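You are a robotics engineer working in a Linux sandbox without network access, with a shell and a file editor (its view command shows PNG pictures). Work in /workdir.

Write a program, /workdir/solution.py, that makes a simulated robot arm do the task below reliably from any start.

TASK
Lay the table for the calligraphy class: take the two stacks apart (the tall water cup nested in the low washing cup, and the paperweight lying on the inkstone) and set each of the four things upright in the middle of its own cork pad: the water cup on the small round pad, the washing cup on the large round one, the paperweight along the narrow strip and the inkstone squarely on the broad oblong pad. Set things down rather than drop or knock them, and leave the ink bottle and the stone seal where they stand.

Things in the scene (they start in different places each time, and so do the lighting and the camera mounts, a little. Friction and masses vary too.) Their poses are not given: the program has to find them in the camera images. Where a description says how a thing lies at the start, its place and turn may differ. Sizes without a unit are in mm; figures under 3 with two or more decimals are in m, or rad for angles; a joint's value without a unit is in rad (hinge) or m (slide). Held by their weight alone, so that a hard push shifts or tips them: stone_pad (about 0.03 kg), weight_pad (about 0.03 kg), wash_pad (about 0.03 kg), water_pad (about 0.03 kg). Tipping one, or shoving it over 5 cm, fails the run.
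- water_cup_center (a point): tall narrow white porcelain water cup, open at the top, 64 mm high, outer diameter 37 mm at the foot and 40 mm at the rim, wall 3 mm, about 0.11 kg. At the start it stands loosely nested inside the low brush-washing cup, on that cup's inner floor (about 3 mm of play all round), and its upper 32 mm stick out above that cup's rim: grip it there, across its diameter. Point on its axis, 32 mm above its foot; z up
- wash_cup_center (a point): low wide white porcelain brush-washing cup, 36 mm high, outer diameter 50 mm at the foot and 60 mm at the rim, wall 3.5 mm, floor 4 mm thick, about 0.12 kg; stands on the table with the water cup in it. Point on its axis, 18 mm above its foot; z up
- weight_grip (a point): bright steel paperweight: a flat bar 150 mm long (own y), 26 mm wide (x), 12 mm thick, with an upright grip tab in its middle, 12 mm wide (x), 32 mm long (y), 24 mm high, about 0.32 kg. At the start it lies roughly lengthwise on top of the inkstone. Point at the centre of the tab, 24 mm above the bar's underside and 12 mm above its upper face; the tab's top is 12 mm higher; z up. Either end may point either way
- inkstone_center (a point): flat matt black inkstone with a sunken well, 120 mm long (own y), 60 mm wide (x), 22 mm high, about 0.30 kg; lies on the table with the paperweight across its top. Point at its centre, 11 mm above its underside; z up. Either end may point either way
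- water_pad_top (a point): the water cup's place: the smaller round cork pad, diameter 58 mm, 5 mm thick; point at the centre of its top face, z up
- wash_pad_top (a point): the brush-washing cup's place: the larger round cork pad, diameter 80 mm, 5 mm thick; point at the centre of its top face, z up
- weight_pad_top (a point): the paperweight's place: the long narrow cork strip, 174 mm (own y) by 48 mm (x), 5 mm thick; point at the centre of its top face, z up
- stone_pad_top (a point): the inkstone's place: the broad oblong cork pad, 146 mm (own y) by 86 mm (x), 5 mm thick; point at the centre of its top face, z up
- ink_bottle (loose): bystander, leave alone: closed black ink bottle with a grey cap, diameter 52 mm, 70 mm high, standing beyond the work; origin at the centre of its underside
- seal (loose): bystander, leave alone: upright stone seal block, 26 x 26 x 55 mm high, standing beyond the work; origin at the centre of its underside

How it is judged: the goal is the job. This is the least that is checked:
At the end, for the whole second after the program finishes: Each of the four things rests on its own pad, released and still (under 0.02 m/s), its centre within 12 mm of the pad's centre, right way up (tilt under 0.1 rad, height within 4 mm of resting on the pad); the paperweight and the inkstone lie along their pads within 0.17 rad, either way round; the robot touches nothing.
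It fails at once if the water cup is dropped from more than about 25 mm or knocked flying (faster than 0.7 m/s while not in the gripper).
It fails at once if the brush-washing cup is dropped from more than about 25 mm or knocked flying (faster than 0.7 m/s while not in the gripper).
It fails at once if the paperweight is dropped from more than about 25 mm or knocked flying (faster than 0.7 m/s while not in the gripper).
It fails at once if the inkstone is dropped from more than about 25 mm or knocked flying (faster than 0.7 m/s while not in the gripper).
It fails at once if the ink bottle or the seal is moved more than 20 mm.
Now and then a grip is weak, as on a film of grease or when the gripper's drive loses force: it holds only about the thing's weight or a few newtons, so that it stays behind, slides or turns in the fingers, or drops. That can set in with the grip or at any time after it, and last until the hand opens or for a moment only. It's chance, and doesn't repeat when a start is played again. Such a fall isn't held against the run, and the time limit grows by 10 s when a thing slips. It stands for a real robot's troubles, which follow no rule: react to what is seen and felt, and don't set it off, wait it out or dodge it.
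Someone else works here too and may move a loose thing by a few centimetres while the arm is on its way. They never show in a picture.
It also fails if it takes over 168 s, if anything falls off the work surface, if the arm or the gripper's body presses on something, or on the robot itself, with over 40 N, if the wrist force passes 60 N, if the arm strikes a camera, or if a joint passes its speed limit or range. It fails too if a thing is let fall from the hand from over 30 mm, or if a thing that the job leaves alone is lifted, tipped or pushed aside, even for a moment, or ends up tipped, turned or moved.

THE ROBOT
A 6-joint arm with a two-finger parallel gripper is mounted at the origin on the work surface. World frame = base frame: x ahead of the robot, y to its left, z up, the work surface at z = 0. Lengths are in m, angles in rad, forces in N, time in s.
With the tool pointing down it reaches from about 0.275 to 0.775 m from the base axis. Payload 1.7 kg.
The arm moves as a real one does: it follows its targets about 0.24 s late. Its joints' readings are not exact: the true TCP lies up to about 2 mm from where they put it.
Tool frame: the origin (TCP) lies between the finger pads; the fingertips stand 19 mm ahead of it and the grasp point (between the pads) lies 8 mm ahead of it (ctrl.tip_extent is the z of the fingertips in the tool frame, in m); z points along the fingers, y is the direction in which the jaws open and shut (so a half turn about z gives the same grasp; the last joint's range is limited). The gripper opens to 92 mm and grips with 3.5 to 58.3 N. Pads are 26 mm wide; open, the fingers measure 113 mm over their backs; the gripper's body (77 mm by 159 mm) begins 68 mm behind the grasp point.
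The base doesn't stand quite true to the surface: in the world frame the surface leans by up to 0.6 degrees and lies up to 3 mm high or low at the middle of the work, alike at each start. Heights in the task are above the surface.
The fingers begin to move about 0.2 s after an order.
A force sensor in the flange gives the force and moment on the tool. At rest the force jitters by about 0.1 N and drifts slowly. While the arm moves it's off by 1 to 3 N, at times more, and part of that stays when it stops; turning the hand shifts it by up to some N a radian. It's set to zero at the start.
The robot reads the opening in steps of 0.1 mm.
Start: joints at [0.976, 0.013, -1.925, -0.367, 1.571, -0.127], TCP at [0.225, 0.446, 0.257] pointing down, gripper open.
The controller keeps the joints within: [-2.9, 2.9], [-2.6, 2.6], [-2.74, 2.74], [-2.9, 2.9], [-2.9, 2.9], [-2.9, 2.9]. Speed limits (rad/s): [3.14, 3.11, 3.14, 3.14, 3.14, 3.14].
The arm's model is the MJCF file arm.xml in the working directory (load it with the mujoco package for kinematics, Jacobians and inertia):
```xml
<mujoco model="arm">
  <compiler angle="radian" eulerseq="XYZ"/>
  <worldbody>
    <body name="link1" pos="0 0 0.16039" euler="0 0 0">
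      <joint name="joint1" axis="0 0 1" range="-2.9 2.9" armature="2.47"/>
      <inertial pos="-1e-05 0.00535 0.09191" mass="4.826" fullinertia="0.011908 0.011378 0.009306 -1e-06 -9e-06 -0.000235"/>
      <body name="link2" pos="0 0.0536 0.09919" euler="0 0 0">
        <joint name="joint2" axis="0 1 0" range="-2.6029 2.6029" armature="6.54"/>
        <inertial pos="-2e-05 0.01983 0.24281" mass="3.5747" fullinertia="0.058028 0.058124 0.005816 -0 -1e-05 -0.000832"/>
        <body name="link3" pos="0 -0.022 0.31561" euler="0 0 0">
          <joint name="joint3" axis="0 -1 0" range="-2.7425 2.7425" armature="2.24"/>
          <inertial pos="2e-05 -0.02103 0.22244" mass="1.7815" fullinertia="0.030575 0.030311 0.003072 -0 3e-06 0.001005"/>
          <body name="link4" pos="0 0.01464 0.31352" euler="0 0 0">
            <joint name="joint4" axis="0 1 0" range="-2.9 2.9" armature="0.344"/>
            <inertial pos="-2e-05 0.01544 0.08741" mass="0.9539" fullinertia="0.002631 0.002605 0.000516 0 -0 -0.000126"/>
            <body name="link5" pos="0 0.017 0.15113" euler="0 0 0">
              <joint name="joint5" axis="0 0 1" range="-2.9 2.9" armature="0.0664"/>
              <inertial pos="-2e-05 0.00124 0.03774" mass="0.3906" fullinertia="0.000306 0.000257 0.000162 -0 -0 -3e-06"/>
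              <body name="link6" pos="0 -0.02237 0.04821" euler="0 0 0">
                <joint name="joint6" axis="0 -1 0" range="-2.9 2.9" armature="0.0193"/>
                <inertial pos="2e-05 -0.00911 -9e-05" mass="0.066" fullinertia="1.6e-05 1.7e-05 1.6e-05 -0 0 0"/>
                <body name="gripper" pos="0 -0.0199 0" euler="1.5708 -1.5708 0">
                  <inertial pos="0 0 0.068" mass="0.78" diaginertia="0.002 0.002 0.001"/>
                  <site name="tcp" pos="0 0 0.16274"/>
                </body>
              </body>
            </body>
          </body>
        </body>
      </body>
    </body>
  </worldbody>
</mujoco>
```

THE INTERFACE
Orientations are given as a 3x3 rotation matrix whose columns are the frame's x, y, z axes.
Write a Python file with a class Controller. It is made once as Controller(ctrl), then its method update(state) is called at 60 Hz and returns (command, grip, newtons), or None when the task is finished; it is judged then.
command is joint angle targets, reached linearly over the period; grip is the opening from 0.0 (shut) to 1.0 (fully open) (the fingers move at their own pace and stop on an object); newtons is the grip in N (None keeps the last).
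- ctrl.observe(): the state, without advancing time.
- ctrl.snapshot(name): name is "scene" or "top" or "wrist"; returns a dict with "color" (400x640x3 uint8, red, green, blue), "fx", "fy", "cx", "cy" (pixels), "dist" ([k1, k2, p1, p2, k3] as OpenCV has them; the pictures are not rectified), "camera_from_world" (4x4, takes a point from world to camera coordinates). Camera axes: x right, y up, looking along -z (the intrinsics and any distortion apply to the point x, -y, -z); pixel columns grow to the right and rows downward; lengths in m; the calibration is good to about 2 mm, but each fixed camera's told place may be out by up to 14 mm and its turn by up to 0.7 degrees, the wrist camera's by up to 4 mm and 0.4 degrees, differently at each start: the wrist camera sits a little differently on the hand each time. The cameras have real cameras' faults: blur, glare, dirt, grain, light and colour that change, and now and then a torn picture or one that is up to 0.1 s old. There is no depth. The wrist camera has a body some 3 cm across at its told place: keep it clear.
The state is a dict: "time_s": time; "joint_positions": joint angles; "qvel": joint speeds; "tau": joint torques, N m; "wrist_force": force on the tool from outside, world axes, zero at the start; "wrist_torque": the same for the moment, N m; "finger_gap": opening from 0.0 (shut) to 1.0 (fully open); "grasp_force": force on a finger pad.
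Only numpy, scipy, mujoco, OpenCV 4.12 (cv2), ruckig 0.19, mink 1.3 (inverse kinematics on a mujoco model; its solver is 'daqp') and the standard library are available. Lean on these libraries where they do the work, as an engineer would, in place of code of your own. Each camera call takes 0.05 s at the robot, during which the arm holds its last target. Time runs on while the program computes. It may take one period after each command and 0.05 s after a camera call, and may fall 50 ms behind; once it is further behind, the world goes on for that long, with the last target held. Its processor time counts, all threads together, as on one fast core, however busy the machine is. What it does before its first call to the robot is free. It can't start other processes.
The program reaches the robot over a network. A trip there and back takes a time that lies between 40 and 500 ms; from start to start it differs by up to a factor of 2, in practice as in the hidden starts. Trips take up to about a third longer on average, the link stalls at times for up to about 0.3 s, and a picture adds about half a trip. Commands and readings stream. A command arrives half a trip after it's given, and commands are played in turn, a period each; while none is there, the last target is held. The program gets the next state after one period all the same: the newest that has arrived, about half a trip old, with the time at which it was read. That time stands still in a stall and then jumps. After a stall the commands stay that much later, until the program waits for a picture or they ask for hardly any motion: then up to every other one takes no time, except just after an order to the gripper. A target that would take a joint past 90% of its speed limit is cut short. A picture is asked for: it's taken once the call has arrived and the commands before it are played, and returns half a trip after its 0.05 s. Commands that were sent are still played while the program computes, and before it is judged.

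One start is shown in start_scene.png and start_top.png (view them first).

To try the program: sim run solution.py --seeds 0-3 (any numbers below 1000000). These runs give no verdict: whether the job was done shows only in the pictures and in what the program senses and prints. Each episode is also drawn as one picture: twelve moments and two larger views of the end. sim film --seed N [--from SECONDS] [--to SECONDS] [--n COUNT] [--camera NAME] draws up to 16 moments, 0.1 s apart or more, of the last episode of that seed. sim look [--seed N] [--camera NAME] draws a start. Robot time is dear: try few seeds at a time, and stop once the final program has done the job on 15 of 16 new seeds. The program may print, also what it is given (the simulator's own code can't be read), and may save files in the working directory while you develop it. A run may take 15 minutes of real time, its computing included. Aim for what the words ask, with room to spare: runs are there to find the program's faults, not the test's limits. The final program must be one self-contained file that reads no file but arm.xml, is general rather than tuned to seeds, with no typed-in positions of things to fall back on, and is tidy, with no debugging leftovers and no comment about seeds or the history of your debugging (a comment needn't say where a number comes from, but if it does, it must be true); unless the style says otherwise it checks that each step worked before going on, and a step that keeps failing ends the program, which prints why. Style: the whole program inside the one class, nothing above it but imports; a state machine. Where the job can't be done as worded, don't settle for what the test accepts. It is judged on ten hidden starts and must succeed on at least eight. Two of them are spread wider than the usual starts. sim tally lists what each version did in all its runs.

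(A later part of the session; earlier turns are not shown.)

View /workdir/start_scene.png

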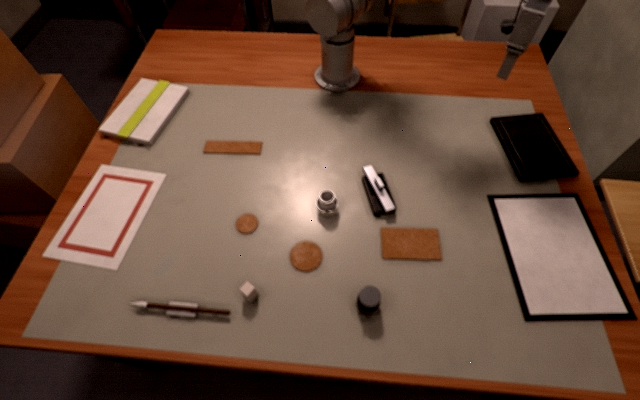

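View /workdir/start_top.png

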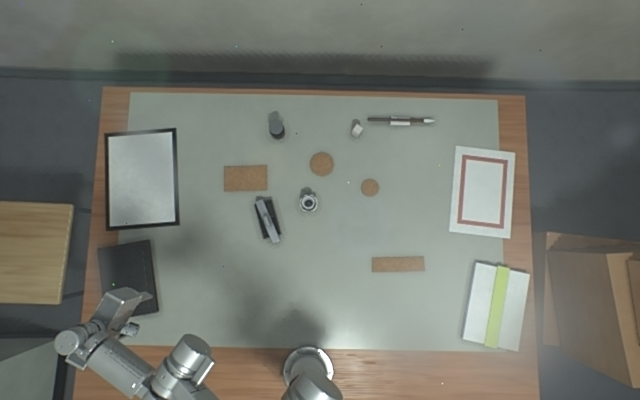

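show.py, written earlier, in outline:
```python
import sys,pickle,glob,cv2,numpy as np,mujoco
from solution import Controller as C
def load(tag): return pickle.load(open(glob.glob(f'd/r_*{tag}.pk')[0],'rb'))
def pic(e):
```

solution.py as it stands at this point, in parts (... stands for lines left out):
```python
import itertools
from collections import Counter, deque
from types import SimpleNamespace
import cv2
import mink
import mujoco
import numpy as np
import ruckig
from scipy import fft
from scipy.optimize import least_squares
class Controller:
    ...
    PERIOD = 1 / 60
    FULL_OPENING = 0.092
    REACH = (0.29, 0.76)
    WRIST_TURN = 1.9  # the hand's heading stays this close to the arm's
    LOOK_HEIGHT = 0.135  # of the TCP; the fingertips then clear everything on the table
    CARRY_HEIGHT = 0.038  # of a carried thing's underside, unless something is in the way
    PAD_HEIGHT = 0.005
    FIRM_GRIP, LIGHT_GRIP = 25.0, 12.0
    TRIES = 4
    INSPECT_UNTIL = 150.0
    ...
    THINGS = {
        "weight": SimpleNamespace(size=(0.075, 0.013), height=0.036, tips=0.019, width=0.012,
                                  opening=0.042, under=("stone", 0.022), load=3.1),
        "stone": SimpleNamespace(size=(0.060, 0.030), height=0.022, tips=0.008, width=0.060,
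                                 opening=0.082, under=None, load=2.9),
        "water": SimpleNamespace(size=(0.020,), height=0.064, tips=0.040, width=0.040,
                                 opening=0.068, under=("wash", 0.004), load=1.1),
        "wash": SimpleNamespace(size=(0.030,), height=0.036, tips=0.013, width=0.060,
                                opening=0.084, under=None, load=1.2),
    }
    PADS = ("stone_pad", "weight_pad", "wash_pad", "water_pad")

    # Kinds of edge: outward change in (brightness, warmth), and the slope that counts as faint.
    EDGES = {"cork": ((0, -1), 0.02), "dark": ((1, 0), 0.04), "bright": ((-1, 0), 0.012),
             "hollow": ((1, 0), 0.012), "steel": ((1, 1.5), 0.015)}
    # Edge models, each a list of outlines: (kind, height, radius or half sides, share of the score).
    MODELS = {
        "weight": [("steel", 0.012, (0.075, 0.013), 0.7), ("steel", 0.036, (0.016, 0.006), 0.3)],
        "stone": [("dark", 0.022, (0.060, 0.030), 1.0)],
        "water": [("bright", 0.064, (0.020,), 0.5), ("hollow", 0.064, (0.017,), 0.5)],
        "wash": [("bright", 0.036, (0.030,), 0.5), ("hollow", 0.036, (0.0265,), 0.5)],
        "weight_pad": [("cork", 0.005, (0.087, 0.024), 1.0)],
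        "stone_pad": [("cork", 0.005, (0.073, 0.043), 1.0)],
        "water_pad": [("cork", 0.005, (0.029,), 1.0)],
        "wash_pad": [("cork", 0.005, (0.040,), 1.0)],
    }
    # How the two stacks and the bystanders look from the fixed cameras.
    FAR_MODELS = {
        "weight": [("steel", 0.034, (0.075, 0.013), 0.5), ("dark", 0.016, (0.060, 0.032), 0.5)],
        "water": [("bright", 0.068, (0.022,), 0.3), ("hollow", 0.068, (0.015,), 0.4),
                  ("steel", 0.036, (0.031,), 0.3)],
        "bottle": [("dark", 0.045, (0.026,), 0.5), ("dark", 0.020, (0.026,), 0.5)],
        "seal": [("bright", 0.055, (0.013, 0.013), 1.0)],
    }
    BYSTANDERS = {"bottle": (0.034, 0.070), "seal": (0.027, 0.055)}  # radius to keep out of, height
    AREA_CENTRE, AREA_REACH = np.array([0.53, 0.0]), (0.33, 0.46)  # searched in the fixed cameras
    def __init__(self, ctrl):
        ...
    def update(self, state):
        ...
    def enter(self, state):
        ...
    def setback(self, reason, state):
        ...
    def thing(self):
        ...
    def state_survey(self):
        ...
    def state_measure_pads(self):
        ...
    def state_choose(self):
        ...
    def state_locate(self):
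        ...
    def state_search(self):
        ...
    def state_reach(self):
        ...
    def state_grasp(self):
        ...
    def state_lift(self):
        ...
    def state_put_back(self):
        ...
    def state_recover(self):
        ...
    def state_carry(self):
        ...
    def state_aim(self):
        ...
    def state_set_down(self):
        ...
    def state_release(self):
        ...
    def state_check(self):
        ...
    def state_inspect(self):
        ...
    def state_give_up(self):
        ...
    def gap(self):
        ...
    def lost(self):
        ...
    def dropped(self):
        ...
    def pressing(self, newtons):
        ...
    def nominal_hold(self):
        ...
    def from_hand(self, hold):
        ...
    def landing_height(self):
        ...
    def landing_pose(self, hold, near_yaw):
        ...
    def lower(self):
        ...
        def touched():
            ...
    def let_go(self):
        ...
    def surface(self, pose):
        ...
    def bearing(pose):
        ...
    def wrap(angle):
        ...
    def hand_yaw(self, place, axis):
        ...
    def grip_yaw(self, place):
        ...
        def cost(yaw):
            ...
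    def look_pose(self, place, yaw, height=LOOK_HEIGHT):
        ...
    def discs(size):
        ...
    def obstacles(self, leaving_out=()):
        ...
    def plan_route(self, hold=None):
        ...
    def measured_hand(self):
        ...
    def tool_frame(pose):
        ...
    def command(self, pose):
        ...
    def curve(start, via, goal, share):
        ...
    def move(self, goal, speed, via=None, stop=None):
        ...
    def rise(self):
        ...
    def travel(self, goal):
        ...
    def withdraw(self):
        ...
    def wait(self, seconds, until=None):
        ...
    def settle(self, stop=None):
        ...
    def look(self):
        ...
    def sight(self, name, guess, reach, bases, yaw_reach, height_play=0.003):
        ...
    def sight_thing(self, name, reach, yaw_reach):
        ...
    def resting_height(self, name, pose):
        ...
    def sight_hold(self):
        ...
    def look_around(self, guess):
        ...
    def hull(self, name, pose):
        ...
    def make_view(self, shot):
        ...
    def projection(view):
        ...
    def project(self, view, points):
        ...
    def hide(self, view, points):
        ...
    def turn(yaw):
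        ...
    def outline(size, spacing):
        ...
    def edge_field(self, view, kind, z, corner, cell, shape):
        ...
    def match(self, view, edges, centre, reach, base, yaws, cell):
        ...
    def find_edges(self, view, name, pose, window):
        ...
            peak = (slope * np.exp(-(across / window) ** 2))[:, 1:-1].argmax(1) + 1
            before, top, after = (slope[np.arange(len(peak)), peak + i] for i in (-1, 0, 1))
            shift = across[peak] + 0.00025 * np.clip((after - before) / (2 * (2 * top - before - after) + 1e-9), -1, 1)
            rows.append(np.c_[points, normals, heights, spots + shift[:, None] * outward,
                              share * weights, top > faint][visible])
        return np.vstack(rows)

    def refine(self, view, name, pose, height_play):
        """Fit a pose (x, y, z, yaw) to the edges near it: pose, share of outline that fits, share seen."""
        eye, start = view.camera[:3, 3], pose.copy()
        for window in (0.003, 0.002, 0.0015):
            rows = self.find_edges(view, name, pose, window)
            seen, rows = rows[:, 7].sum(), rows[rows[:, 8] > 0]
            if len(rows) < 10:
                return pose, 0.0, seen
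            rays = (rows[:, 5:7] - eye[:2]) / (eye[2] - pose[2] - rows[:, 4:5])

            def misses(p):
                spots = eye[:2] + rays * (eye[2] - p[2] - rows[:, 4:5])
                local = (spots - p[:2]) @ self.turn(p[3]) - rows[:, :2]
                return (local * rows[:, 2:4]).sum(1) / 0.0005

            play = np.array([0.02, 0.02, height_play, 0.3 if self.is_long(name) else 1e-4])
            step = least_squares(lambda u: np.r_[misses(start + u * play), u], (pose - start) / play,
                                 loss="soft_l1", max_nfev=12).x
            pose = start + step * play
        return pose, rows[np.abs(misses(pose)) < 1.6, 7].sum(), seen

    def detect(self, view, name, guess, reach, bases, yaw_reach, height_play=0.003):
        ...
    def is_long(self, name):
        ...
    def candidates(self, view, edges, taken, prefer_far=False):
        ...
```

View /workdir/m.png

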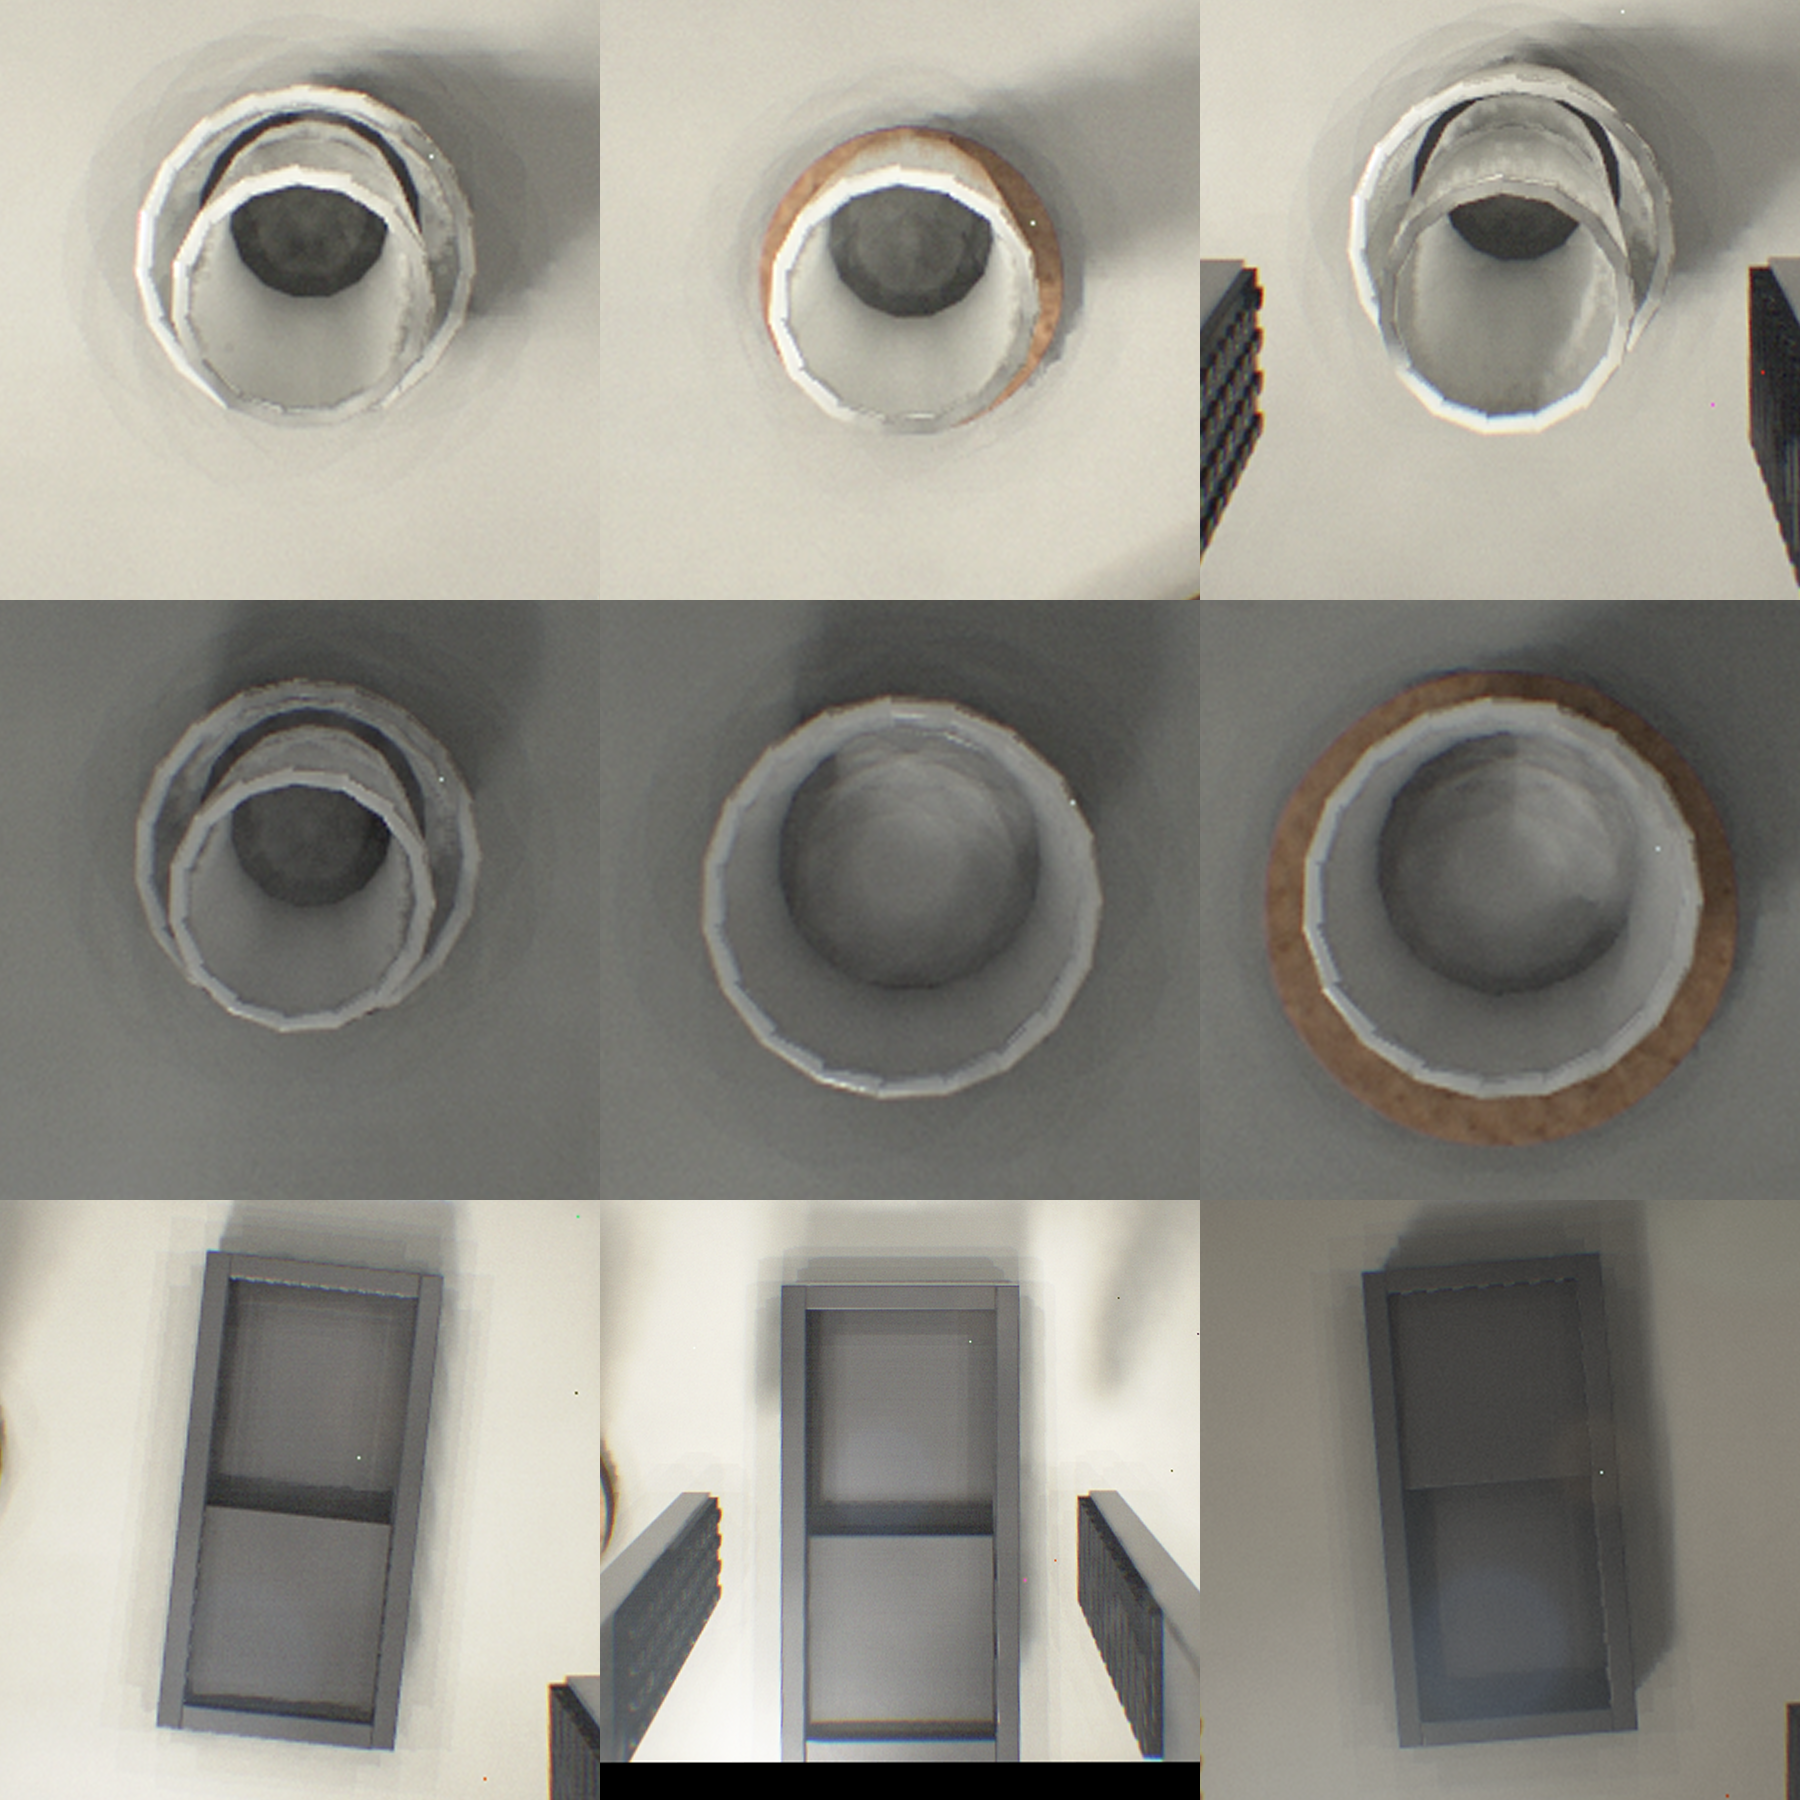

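```bash
cd /workdir; python - <<'E'
s=open('solution.py').read()
def rep(a,b):
    global s
    assert s.count(a)==1,(a,s.count(a)); s=s.replace(a,b)
def repfn(name,nxt,new):
    global s
    a=s.index('    def '+name+'(');b=s.index(nxt,a+10);s=s[:a]+new+s[b:]
rep('''[("dark", 0.022, (0.060, 0.030), 1.0)],
        "water": [("bright", 0.064, (0.020,), 0.5), ("hollow", 0.064, (0.017,), 0.5)],
        "wash": [("bright", 0.036, (0.030,), 0.5), ("hollow", 0.036, (0.0265,), 0.5)],''',
'''[("dark", 0.022, (0.060, 0.030), 0.7), ("hollow", 0.022, (0.054, 0.024), 0.3)],
        "water": [("bright", 0.064, (0.0196,), 0.35), ("hollow", 0.064, (0.0166,), 0.35),
                  ("hollow", 0.004, (0.0154,), 0.3)],
        "wash": [("bright", 0.036, (0.0295,), 0.35), ("hollow", 0.036, (0.026,), 0.35),
                 ("hollow", 0.004, (0.022,), 0.3)],''')
rep('"dark": ((1, 0), 0.04)','"dark": ((1, 0), 0.05)')
open('solution.py','w').write(s)
E
cat > t3.py <<'E'
from show import *
np.set_printoptions(precision=2)
for f in sorted(glob.glob('d/r_*')):
    L,D,pl,*_=pickle.load(open(f,'rb'));print(f)
    for e in D:
        if e[0]!='det' or e[3] not in v.THINGS: continue
        view=v.make_view(e[4]);view.camera=e[5];view.mask=e[6].astype('f4');n=e[3];h=e[8]
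        if e[2] in('lift','aim'):
            sags=np.arange(-4,25,2)/1000
            sc=[v.match(view,v.MODELS[n],h[:2],.002,h[2]-v.THINGS[n].tips-.019-s,[h[3]],.001)[1].max() for s in sags]
            print('  %.1f'%e[1],e[2],n,'best',sags[np.argmax(sc)],np.array(sc))
        elif n!='weight':
            a=list(e[9]);a[1]=.06;r=v.detect(view,n,*a[:4],.003);p=r.pose
            pp,sc,_=v.match(view,v.MODELS[n],a[0][:2],.06,p[2],[p[3]],.001);sc[np.linalg.norm(pp-p[:2],axis=2)<.007]=0
            print('%.1f'%e[1],e[2],n,p[:3]*1000,'dz %.1f'%((p[2]-pl@[1,*p[:2]])*1000),'s%.2f (2nd %.2f) f%.2f/%.2f'%(r.score,sc.max(),r.fit,r.seen))
E
python t3.py
```

```text
d/r_1799217142499.pk
  19.6 lift weight best 0.018 [0.27 0.29 0.3  0.3  0.31 0.31 0.31 0.32 0.33 0.33 0.33 0.33 0.33 0.32 0.3 ]
  20.2 lift weight best 0.018 [0.27 0.29 0.3  0.3  0.31 0.31 0.31 0.32 0.33 0.33 0.33 0.33 0.32 0.32 0.3 ]
  32.6 lift weight best 0.02 [0.27 0.27 0.29 0.3  0.3  0.31 0.3  0.31 0.33 0.33 0.34 0.34 0.34 0.33 0.31]
  33.2 lift weight best 0.016 [0.27 0.28 0.29 0.3  0.31 0.31 0.31 0.32 0.33 0.33 0.34 0.33 0.33 0.33 0.31]
  45.2 lift weight best 0.016 [0.27 0.28 0.29 0.3  0.31 0.31 0.3  0.32 0.32 0.33 0.33 0.33 0.33 0.32 0.31]
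  45.9 lift weight best 0.016 [0.27 0.29 0.3  0.3  0.31 0.31 0.31 0.32 0.33 0.33 0.34 0.33 0.33 0.33 0.31]
  57.8 lift weight best 0.016 [0.27 0.29 0.3  0.3  0.31 0.31 0.31 0.33 0.33 0.34 0.34 0.34 0.33 0.33 0.32]
  58.4 lift weight best 0.016 [0.27 0.29 0.3  0.3  0.31 0.32 0.32 0.33 0.34 0.34 0.34 0.34 0.33 0.33 0.32]
d/r_1799217310725.pk
20.8 locate water [ 544.21 -238.93    0.95] dz 2.5 s0.82 (2nd 0.29) f0.92/1.00
22.3 reach water [ 544.65 -239.1     1.5 ] dz 3.0 s0.82 (2nd 0.38) f0.92/1.00
  26.6 lift water best 0.004 [ 0.27  0.33  0.33  0.32  0.33  0.33  0.32  0.31  0.18  0.08 -0.   -0.1  -0.06 -0.01  0.04]
  29.2 aim water best 0.004 [ 0.18  0.42  0.51  0.53  0.55  0.51  0.46  0.34  0.19  0.09 -0.01 -0.06 -0.02  0.01  0.05]
36.1 check water [536.47 -72.55   2.4 ] dz 3.7 s0.76 (2nd 0.29) f0.86/1.00
38.1 locate wash [ 544.03 -238.74   -3.45] dz -2.0 s0.96 (2nd 0.24) f0.92/1.00
40.4 reach wash [ 544.   -238.64   -3.77] dz -2.3 s0.80 (2nd 0.30) f0.85/1.00
  44.5 lift wash best 0.002 [ 0.31  0.4   0.44  0.45  0.41  0.36  0.29  0.17  0.05  0.07  0.11  0.14  0.13  0.04 -0.02]
  46.4 aim wash best 0.004 [ 0.22  0.36  0.43  0.45  0.45  0.43  0.35  0.11  0.01  0.02  0.04  0.02 -0.    0.01  0.03]
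53.8 check wash [ 680.58 -183.58    1.08] dz 3.2 s0.93 (2nd 0.26) f0.90/1.00
55.6 reach wash [ 680.84 -183.61    1.29] dz 3.4 s0.63 (2nd 0.23) f0.80/1.00
  59.6 lift wash best 0.002 [ 0.24  0.39  0.45  0.47  0.46  0.44  0.29  0.08 -0.01  0.03  0.02 -0.   -0.01 -0.02  0.  ]
67.0 locate wash [ 682.2  -184.01    1.05] dz 3.2 s0.97 (2nd 0.28) f0.92/1.00
68.8 reach wash [ 682.34 -184.06    0.96] dz 3.1 s0.63 (2nd 0.22) f0.76/1.00
  72.8 lift wash best 0.006 [ 0.22  0.21  0.29  0.41  0.45  0.47  0.45  0.42  0.17  0.02 -0.03 -0.01  0.03  0.04  0.05]
80.3 locate wash [ 683.91 -184.59    1.02] dz 3.2 s0.96 (2nd 0.27) f0.94/1.00
82.1 reach wash [ 684.04 -184.65    0.93] dz 3.1 s0.63 (2nd 0.22) f0.78/1.00
  86.2 lift wash best 0.002 [ 0.22  0.37  0.45  0.48  0.47  0.46  0.35  0.11 -0.03 -0.03 -0.02 -0.01  0.02  0.03  0.02]
  86.9 lift wash best 0.002 [ 0.24  0.4   0.46  0.48  0.46  0.45  0.27  0.08 -0.05 -0.01 -0.02  0.    0.02  0.02  0.02]
95.2 locate wash [ 685.4  -185.23    0.96] dz 3.1 s0.97 (2nd 0.25) f0.94/1.00
97.0 reach wash [ 685.55 -185.28    0.96] dz 3.1 s0.64 (2nd 0.22) f0.80/1.00
  101.0 lift wash best 0.002 [ 0.23  0.34  0.45  0.48  0.47  0.46  0.38  0.11 -0.   -0.03 -0.02 -0.01  0.01  0.01  0.02]
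d/r_1799217311338.pk
  26.5 lift weight best 0.016 [0.25 0.26 0.31 0.32 0.32 0.31 0.3  0.29 0.31 0.32 0.32 0.32 0.32 0.32 0.31]
  29.9 aim weight best 0.002 [0.34 0.36 0.39 0.39 0.38 0.37 0.35 0.34 0.34 0.35 0.35 0.34 0.33 0.33 0.32]
38.7 locate water [561.04 336.69   2.44] dz 5.9 s0.82 (2nd 0.31) f0.89/1.00
40.2 reach water [561.36 337.19   3.2 ] dz 6.6 s0.78 (2nd 0.38) f0.91/1.00
  44.5 lift water best 0.008 [ 0.25  0.26  0.26  0.27  0.33  0.32  0.36  0.2   0.04 -0.06 -0.07 -0.06 -0.06 -0.03  0.  ]
52.5 locate water [561.81 337.15   2.82] dz 6.2 s0.77 (2nd 0.32) f0.86/1.00
54.0 reach water [562.03 337.57   3.19] dz 6.6 s0.79 (2nd 0.39) f0.90/1.00
  58.3 lift water best 0.008 [ 0.26  0.26  0.25  0.28  0.32  0.33  0.35  0.22  0.07 -0.05 -0.08 -0.06 -0.04 -0.03 -0.01]
  64.1 aim water best 0.002 [ 0.35  0.38  0.39  0.39  0.35  0.26  0.1   0.08  0.12  0.08  0.03 -0.04 -0.05 -0.01  0.02]
71.0 check water [ 477.38 -377.86    0.03] dz 4.2 s0.72 (2nd 0.28) f0.85/1.00
72.9 locate stone [ 557.8  -236.57   -3.92] dz 0.1 s0.80 (2nd 0.58) f0.92/1.00
74.9 reach stone [ 561.06 -241.49   -3.56] dz 0.5 s0.67 (2nd 0.58) f0.89/1.00
  78.5 lift stone best 0.002 [0.31 0.38 0.42 0.42 0.4  0.36 0.31 0.25 0.24 0.28 0.31 0.33 0.31 0.28 0.22]
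85.3 locate stone [ 559.1  -237.19   -3.77] dz 0.2 s0.79 (2nd 0.56) f0.94/1.00
87.3 reach stone [ 558.96 -236.02   -4.54] dz -0.5 s0.68 (2nd 0.61) f0.64/0.86
  91.0 lift stone best 0.002 [0.31 0.37 0.42 0.42 0.4  0.36 0.31 0.24 0.23 0.27 0.31 0.33 0.31 0.28 0.22]
98.3 locate stone [ 560.59 -237.83   -4.3 ] dz -0.3 s0.80 (2nd 0.56) f0.95/1.00
100.3 reach stone [ 563.77 -242.81   -3.61] dz 0.4 s0.67 (2nd 0.55) f0.90/1.00
  104.0 lift stone best 0.002 [0.31 0.37 0.42 0.42 0.39 0.36 0.31 0.24 0.23 0.27 0.31 0.33 0.31 0.27 0.21]
112.2 locate stone [ 562.01 -238.88   -3.65] dz 0.4 s0.80 (2nd 0.56) f0.95/1.00
114.5 reach stone [ 565.18 -243.73   -3.7 ] dz 0.3 s0.67 (2nd 0.56) f0.89/1.00
  118.3 lift stone best 0.002 [0.31 0.37 0.42 0.42 0.4  0.36 0.31 0.24 0.23 0.26 0.31 0.32 0.31 0.28 0.22]
d/r_1799217335360.pk
  26.1 lift weight best 0.016 [0.29 0.3  0.32 0.33 0.33 0.34 0.32 0.34 0.36 0.36 0.37 0.36 0.36 0.36 0.35]
  29.8 aim weight best 0.002 [0.3  0.32 0.36 0.37 0.36 0.35 0.34 0.34 0.35 0.35 0.35 0.35 0.35 0.35 0.35]
39.3 locate water [535.75 226.02   2.99] dz 4.7 s0.66 (2nd 0.35) f0.85/1.00
41.2 reach water [536.47 226.25   4.51] dz 6.2 s0.54 (2nd 0.41) f0.74/1.00
  45.5 lift water best 0.0 [ 0.21  0.21  0.24  0.22  0.08 -0.   -0.05 -0.03 -0.02 -0.02  0.03  0.05  0.09  0.09  0.09]
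  46.1 lift water best 0.0 [ 0.19  0.24  0.26  0.2   0.07 -0.01 -0.04 -0.04 -0.03 -0.02  0.02  0.05  0.08  0.08  0.08]
55.0 locate water [537.86 226.55   6.91] dz 8.6 s0.43 (2nd 0.37) f0.75/1.00
56.5 reach water [538.41 226.97   6.36] dz 8.1 s0.51 (2nd 0.41) f0.75/1.00
57.1 reach water [538.39 226.9    6.24] dz 8.0 s0.51 (2nd 0.39) f0.75/1.00
58.5 locate water [538.03 226.6    7.88] dz 9.6 s0.45 (2nd 0.35) f0.75/1.00
60.0 reach water [538.12 226.85   5.79] dz 7.5 s0.51 (2nd 0.39) f0.76/1.00
  64.2 lift water best -0.002 [ 0.2   0.23  0.22  0.08 -0.03 -0.07 -0.04 -0.02  0.01  0.03  0.06  0.09  0.09  0.07  0.06]
72.3 locate water [538.97 226.77   7.85] dz 9.6 s0.47 (2nd 0.33) f0.80/1.00
73.9 reach water [539.82 227.37   7.27] dz 9.0 s0.48 (2nd 0.35) f0.66/1.00
  78.2 lift water best 0.0 [ 0.21  0.23  0.3   0.29  0.21  0.06 -0.04 -0.05 -0.03 -0.01  0.01  0.03  0.04  0.04  0.04]
  82.3 aim water best 0.0 [ 0.26  0.28  0.32  0.31  0.16  0.03 -0.06 -0.08 -0.04 -0.01  0.01  0.02  0.02  0.05  0.09]
90.0 check water [ 524.85 -287.66    0.14] dz 4.0 s0.53 (2nd 0.25) f0.72/1.00
91.5 reach water [ 524.83 -288.01    1.39] dz 5.3 s0.45 (2nd 0.25) f0.71/1.00
  95.7 lift water best 0.0 [ 0.4   0.41  0.41  0.41  0.4   0.25  0.09  0.02  0.    0.02 -0.02  0.02  0.06  0.07  0.07]
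  97.2 aim water best 0.002 [ 0.26  0.3   0.33  0.37  0.34  0.18  0.05 -0.03 -0.05 -0.07 -0.05 -0.01  0.01  0.04  0.08]
103.5 check water [ 514.58 -288.56    1.1 ] dz 5.0 s0.59 (2nd 0.29) f0.79/1.00
105.4 locate stone [ 426.09 -353.32   -2.17] dz 1.8 s0.91 (2nd 0.73) f1.00/1.00
107.3 reach stone [ 429.18 -358.52   -1.78] dz 2.2 s0.79 (2nd 0.71) f0.92/1.00
  111.0 lift stone best -0.002 [0.41 0.42 0.41 0.38 0.32 0.25 0.21 0.26 0.31 0.33 0.34 0.31 0.25 0.13 0.12]
118.2 locate stone [ 426.27 -354.66   -2.4 ] dz 1.6 s0.92 (2nd 0.67) f1.00/1.00
120.2 reach stone [ 425.71 -354.23   -2.62] dz 1.3 s0.78 (2nd 0.73) f0.71/0.86
  123.9 lift stone best -0.002 [0.41 0.42 0.41 0.36 0.31 0.23 0.22 0.26 0.31 0.33 0.33 0.3  0.23 0.14 0.12]
131.8 locate stone [ 426.57 -356.15   -2.23] dz 1.7 s0.91 (2nd 0.68) f1.00/1.00
133.8 reach stone [ 429.79 -361.46   -1.77] dz 2.2 s0.79 (2nd 0.68) f0.92/1.00
  137.6 lift stone best -0.002 [0.42 0.42 0.41 0.37 0.32 0.24 0.22 0.26 0.31 0.34 0.34 0.31 0.24 0.13 0.13]
145.6 locate stone [ 426.98 -357.72   -2.1 ] dz 1.9 s0.92 (2nd 0.67) f1.00/1.00
147.6 reach stone [ 430.15 -362.94   -1.83] dz 2.2 s0.78 (2nd 0.68) f0.91/1.00
  151.3 lift stone best -0.002 [0.41 0.42 0.41 0.38 0.32 0.25 0.21 0.26 0.31 0.33 0.33 0.31 0.24 0.14 0.12]
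```

```bash
cd /workdir; sed -i 's/def refine(self, view, name, pose, height_play):/def refine(self, view, name, pose, height_play, side_play=0.02):/; s/play = np.array(\[0.02, 0.02, height_play/play = np.array([side_play, side_play, height_play/' solution.py
cat > t3.py <<'E'
from show import *
np.set_printoptions(precision=2)
import copy
A=copy.deepcopy(C.MODELS);B=copy.deepcopy(A)
for n in('water','wash'): B[n][0]=('steel',)+B[n][0][1:]
for f in sorted(glob.glob('d/r_*'))[1:]:
    L,D,pl,*_=pickle.load(open(f,'rb'));print(f)
    for e in D:
        if e[0]!='det' or e[3] not in v.THINGS: continue
        view=v.make_view(e[4]);view.camera=e[5];view.mask=e[6].astype('f4');n=e[3];h=e[8];o=''
        for M in (A,B)[:1+(n in('water','wash'))]:
          v.MODELS=M
          if e[2] in('lift','aim'):
            for s in (0,.01,.018):
                g=h+[0,0,-v.THINGS[n].tips-.019+s,0]
                if n=='stone': g[:2]-=v.turn(h[3])[:,0]*.006
                p,fit,seen=v.refine(view,n,g,.005,.0004);o+=' | dz %.1f f%.2f/%.2f'%((p-g)[2]*1000,fit,seen)
          elif n in('water','wash'):
            a=list(e[9]);a[1]=.06;r=v.detect(view,n,*a[:4],.001);p=r.pose
            pp,sc,_=v.match(view,v.MODELS[n],a[0][:2],.06,p[2],[p[3]],.001);sc[np.linalg.norm(pp-p[:2],axis=2)<.007]=0
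            o+=' | %s s%.2f (2nd %.2f) f%.2f/%.2f'%(p[:3]*1000,r.score,sc.max(),r.fit,r.seen)
        if o: print('%.1f'%e[1],e[2],n,o)
E
python t3.py
```

```text
d/r_1799217310725.pk
20.8 locate water  | [ 544.09 -238.85    0.38] s0.82 (2nd 0.29) f0.92/1.00 | [ 544.   -238.75   -0.05] s0.79 (2nd 0.43) f0.88/1.00
22.3 reach water  | [ 544.76 -239.15    1.79] s0.82 (2nd 0.39) f0.94/1.00 | [ 544.34 -238.88    0.2 ] s0.81 (2nd 0.43) f0.81/1.00
26.6 lift water  | dz -3.7 f0.40/0.72 | dz 1.9 f0.29/0.68 | dz 5.9 f0.25/0.59 | dz -7.2 f0.30/0.73 | dz 0.7 f0.34/0.69 | dz 8.3 f0.24/0.57
29.2 aim water  | dz -2.3 f0.53/0.72 | dz 2.7 f0.26/0.70 | dz -2.7 f0.25/0.65 | dz -3.5 f0.50/0.73 | dz 3.1 f0.32/0.69 | dz -2.2 f0.27/0.65
36.1 check water  | [536.35 -72.51   1.85] s0.76 (2nd 0.29) f0.86/1.00 | [536.41 -72.57   1.99] s0.74 (2nd 0.52) f0.86/1.00
38.1 locate wash  | [ 544.09 -238.81   -3.15] s0.96 (2nd 0.24) f0.92/1.00 | [ 543.98 -238.74   -3.48] s0.96 (2nd 0.41) f0.94/1.00
40.4 reach wash  | [ 544.05 -238.67   -3.62] s0.80 (2nd 0.30) f0.86/1.00 | [ 544.21 -238.75   -2.95] s0.80 (2nd 0.35) f0.83/1.00
44.5 lift wash  | dz -3.6 f0.60/0.78 | dz -4.0 f0.40/0.66 | dz -5.1 f0.30/0.57 | dz -7.5 f0.34/0.80 | dz -3.4 f0.37/0.68 | dz -4.4 f0.27/0.56
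46.4 aim wash  | dz -3.1 f0.56/0.78 | dz -6.1 f0.37/0.71 | dz -3.5 f0.31/0.56 | dz -1.5 f0.60/0.77 | dz -4.8 f0.38/0.71 | dz -2.6 f0.27/0.56
53.8 check wash  | [ 680.53 -183.59    0.87] s0.93 (2nd 0.26) f0.89/1.00 | [ 680.41 -183.67    0.36] s0.93 (2nd 0.51) f0.88/1.00
55.6 reach wash  | [ 680.78 -183.63    1.18] s0.63 (2nd 0.23) f0.79/1.00 | [ 681.3  -183.58    2.47] s0.73 (2nd 0.46) f0.83/1.00
59.6 lift wash  | dz -3.5 f0.55/0.78 | dz -6.9 f0.32/0.68 | dz -5.3 f0.30/0.57 | dz -1.7 f0.59/0.77 | dz -4.8 f0.36/0.68 | dz -5.0 f0.31/0.57
67.0 locate wash  | [ 682.25 -184.      1.29] s0.97 (2nd 0.28) f0.92/1.00 | [ 682.02 -184.11    0.26] s0.96 (2nd 0.50) f0.90/1.00
68.8 reach wash  | [ 682.24 -184.07    0.77] s0.63 (2nd 0.22) f0.78/1.00 | [ 682.86 -183.98    2.32] s0.72 (2nd 0.47) f0.81/1.00
72.8 lift wash  | dz -5.8 f0.57/0.77 | dz -4.7 f0.30/0.68 | dz -3.8 f0.24/0.55 | dz -3.9 f0.60/0.76 | dz -3.2 f0.31/0.66 | dz -4.5 f0.26/0.56
80.3 locate wash  | [ 683.88 -184.59    0.86] s0.96 (2nd 0.27) f0.94/1.00 | [ 683.8  -184.64    0.46] s0.95 (2nd 0.49) f0.90/1.00
82.1 reach wash  | [ 683.96 -184.69    0.73] s0.63 (2nd 0.22) f0.76/1.00 | [ 684.41 -184.61    1.3 ] s0.73 (2nd 0.45) f0.81/1.00
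86.2 lift wash  | dz -3.5 f0.55/0.76 | dz -4.8 f0.34/0.66 | dz -4.3 f0.26/0.56 | dz -1.9 f0.61/0.75 | dz -3.3 f0.38/0.65 | dz -4.6 f0.28/0.56
86.9 lift wash  | dz -3.0 f0.55/0.77 | dz -4.5 f0.30/0.67 | dz -5.5 f0.29/0.56 | dz -1.2 f0.60/0.75 | dz -3.2 f0.35/0.66 | dz -5.6 f0.30/0.56
95.2 locate wash  | [ 685.43 -185.22    1.08] s0.97 (2nd 0.25) f0.94/1.00 | [ 685.24 -185.29    0.24] s0.96 (2nd 0.47) f0.88/1.00
97.0 reach wash  | [ 685.45 -185.32    0.75] s0.64 (2nd 0.22) f0.76/1.00 | [ 685.97 -185.25    1.39] s0.72 (2nd 0.45) f0.77/1.00
101.0 lift wash  | dz -3.3 f0.56/0.76 | dz -5.2 f0.31/0.68 | dz -1.1 f0.27/0.53 | dz -1.8 f0.60/0.75 | dz -3.5 f0.35/0.66 | dz -3.1 f0.27/0.54
d/r_1799217311338.pk
26.5 lift weight  | dz -2.8 f0.36/0.36 | dz -9.3 f0.32/0.35 | dz -20.4 f0.35/0.35
29.9 aim weight  | dz -1.3 f0.35/0.35 | dz -9.2 f0.33/0.35 | dz 4.5 f0.30/0.30
38.7 locate water  | [560.98 336.66   2.2 ] s0.82 (2nd 0.30) f0.92/1.00 | [560.89 336.63   1.82] s0.82 (2nd 0.47) f0.91/1.00
40.2 reach water  | [561.27 337.15   2.96] s0.78 (2nd 0.38) f0.91/1.00 | [561.31 337.13   3.02] s0.76 (2nd 0.48) f0.88/1.00
44.5 lift water  | dz -2.3 f0.47/0.74 | dz -4.0 f0.24/0.72 | dz 2.4 f0.24/0.58 | dz -0.3 f0.53/0.73 | dz -5.3 f0.28/0.71 | dz 2.4 f0.25/0.58
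52.5 locate water  | [561.75 337.13   2.55] s0.77 (2nd 0.32) f0.86/1.00 | [561.76 337.16   2.61] s0.75 (2nd 0.46) f0.86/1.00
54.0 reach water  | [561.94 337.52   2.96] s0.79 (2nd 0.39) f0.89/1.00 | [561.87 337.48   2.61] s0.76 (2nd 0.48) f0.86/1.00
58.3 lift water  | dz -2.1 f0.45/0.74 | dz -4.4 f0.28/0.72 | dz 0.6 f0.26/0.58 | dz -2.1 f0.39/0.74 | dz -4.8 f0.30/0.71 | dz 2.1 f0.30/0.58
64.1 aim water  | dz 1.9 f0.53/0.73 | dz -2.3 f0.22/0.72 | dz -1.1 f0.15/0.58 | dz 0.2 f0.56/0.75 | dz -6.2 f0.28/0.72 | dz 2.6 f0.22/0.59
71.0 check water  | [ 477.46 -377.98    0.46] s0.72 (2nd 0.28) f0.83/1.00 | [ 477.39 -377.93   -0.24] s0.74 (2nd 0.40) f0.84/1.00
78.5 lift stone  | dz -1.0 f0.43/0.49 | dz -11.0 f0.43/0.49 | dz -4.1 f0.21/0.39
91.0 lift stone  | dz -1.0 f0.44/0.49 | dz -11.0 f0.41/0.49 | dz -4.1 f0.26/0.39
104.0 lift stone  | dz -0.9 f0.42/0.49 | dz -11.0 f0.40/0.49 | dz -4.1 f0.28/0.39
118.3 lift stone  | dz -0.9 f0.43/0.49 | dz -10.9 f0.43/0.49 | dz -4.1 f0.21/0.39
d/r_1799217335360.pk
26.1 lift weight  | dz -1.9 f0.35/0.35 | dz -2.3 f0.24/0.34 | dz 0.6 f0.23/0.31
29.8 aim weight  | dz -0.7 f0.35/0.36 | dz -7.8 f0.32/0.35 | dz 7.9 f0.28/0.31
39.3 locate water  | [535.8  226.02   3.13] s0.66 (2nd 0.35) f0.86/1.00 | [535.92 225.9    3.39] s0.66 (2nd 0.46) f0.83/1.00
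41.2 reach water  | [536.38 226.22   4.26] s0.54 (2nd 0.41) f0.74/1.00 | [536.09 226.     3.28] s0.68 (2nd 0.47) f0.84/1.00
45.5 lift water  | dz 1.0 f0.53/0.71 | dz -16.3 f0.48/0.77 | dz -0.6 f0.25/0.60 | dz -0.1 f0.50/0.72 | dz -14.3 f0.43/0.76 | dz 0.6 f0.28/0.58
46.1 lift water  | dz 1.7 f0.51/0.71 | dz -15.1 f0.51/0.74 | dz 4.8 f0.29/0.53 | dz 0.7 f0.49/0.72 | dz -5.9 f0.29/0.70 | dz 4.8 f0.28/0.55
55.0 locate water  | [537.74 226.51   6.34] s0.43 (2nd 0.37) f0.73/1.00 | [537.68 226.4    5.75] s0.61 (2nd 0.47) f0.83/1.00
56.5 reach water  | [538.07 226.83   5.62] s0.51 (2nd 0.40) f0.78/1.00 | [537.67 226.53   4.26] s0.67 (2nd 0.41) f0.82/1.00
57.1 reach water  | [538.15 226.85   5.76] s0.51 (2nd 0.40) f0.74/1.00 | [537.47 226.35   3.75] s0.66 (2nd 0.43) f0.82/1.00
58.5 locate water  | [537.89 226.56   7.26] s0.45 (2nd 0.36) f0.72/1.00 | [537.67 226.4    5.76] s0.63 (2nd 0.46) f0.83/1.00
60.0 reach water  | [538.01 226.81   5.5 ] s0.51 (2nd 0.38) f0.77/1.00 | [537.53 226.44   3.98] s0.66 (2nd 0.41) f0.84/1.00
64.2 lift water  | dz 2.0 f0.50/0.72 | dz -11.3 f0.48/0.74 | dz -1.5 f0.26/0.63 | dz 0.5 f0.52/0.72 | dz -11.2 f0.50/0.72 | dz -5.9 f0.33/0.68
72.3 locate water  | [538.88 226.72   7.44] s0.47 (2nd 0.33) f0.82/1.00 | [538.58 226.57   5.34] s0.66 (2nd 0.45) f0.86/1.00
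73.9 reach water  | [539.63 227.31   6.81] s0.48 (2nd 0.35) f0.69/1.00 | [539.26 227.1    5.68] s0.64 (2nd 0.41) f0.72/1.00
78.2 lift water  | dz -1.2 f0.54/0.72 | dz -12.5 f0.47/0.73 | dz 4.7 f0.25/0.54 | dz -2.4 f0.60/0.75 | dz -4.1 f0.34/0.70 | dz 3.3 f0.31/0.56
82.3 aim water  | dz 1.8 f0.50/0.71 | dz 1.2 f0.27/0.71 | dz 8.6 f0.26/0.53 | dz 1.2 f0.54/0.71 | dz -1.7 f0.28/0.71 | dz 4.7 f0.26/0.60
90.0 check water  | [ 524.7  -287.62   -0.79] s0.53 (2nd 0.25) f0.71/1.00 | [ 524.7  -287.79    0.04] s0.56 (2nd 0.48) f0.75/1.00
91.5 reach water  | [ 524.62 -287.99    0.89] s0.45 (2nd 0.25) f0.71/1.00 | [ 524.29 -287.98   -0.29] s0.66 (2nd 0.51) f0.76/1.00
95.7 lift water  | dz -0.0 f0.53/0.72 | dz -2.7 f0.23/0.71 | dz 7.5 f0.25/0.54 | dz -0.3 f0.52/0.73 | dz -3.0 f0.25/0.71 | dz 6.7 f0.28/0.56
97.2 aim water  | dz 0.1 f0.49/0.72 | dz 4.5 f0.26/0.70 | dz 6.0 f0.29/0.56 | dz -0.4 f0.47/0.72 | dz 5.2 f0.30/0.70 | dz 4.6 f0.28/0.62
103.5 check water  | [ 514.43 -288.55    0.54] s0.59 (2nd 0.29) f0.79/1.00 | [ 514.45 -288.66    0.46] s0.63 (2nd 0.41) f0.79/1.00
111.0 lift stone  | dz 0.9 f0.44/0.49 | dz -9.1 f0.44/0.49 | dz -1.2 f0.27/0.36
123.9 lift stone  | dz 0.9 f0.44/0.49 | dz -9.0 f0.44/0.49 | dz -0.9 f0.29/0.36
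137.6 lift stone  | dz 0.9 f0.44/0.48 | dz -9.1 f0.45/0.49 | dz -1.1 f0.27/0.36
151.3 lift stone  | dz 0.9 f0.43/0.49 | dz -9.1 f0.42/0.49 | dz -1.1 f0.27/0.36
```

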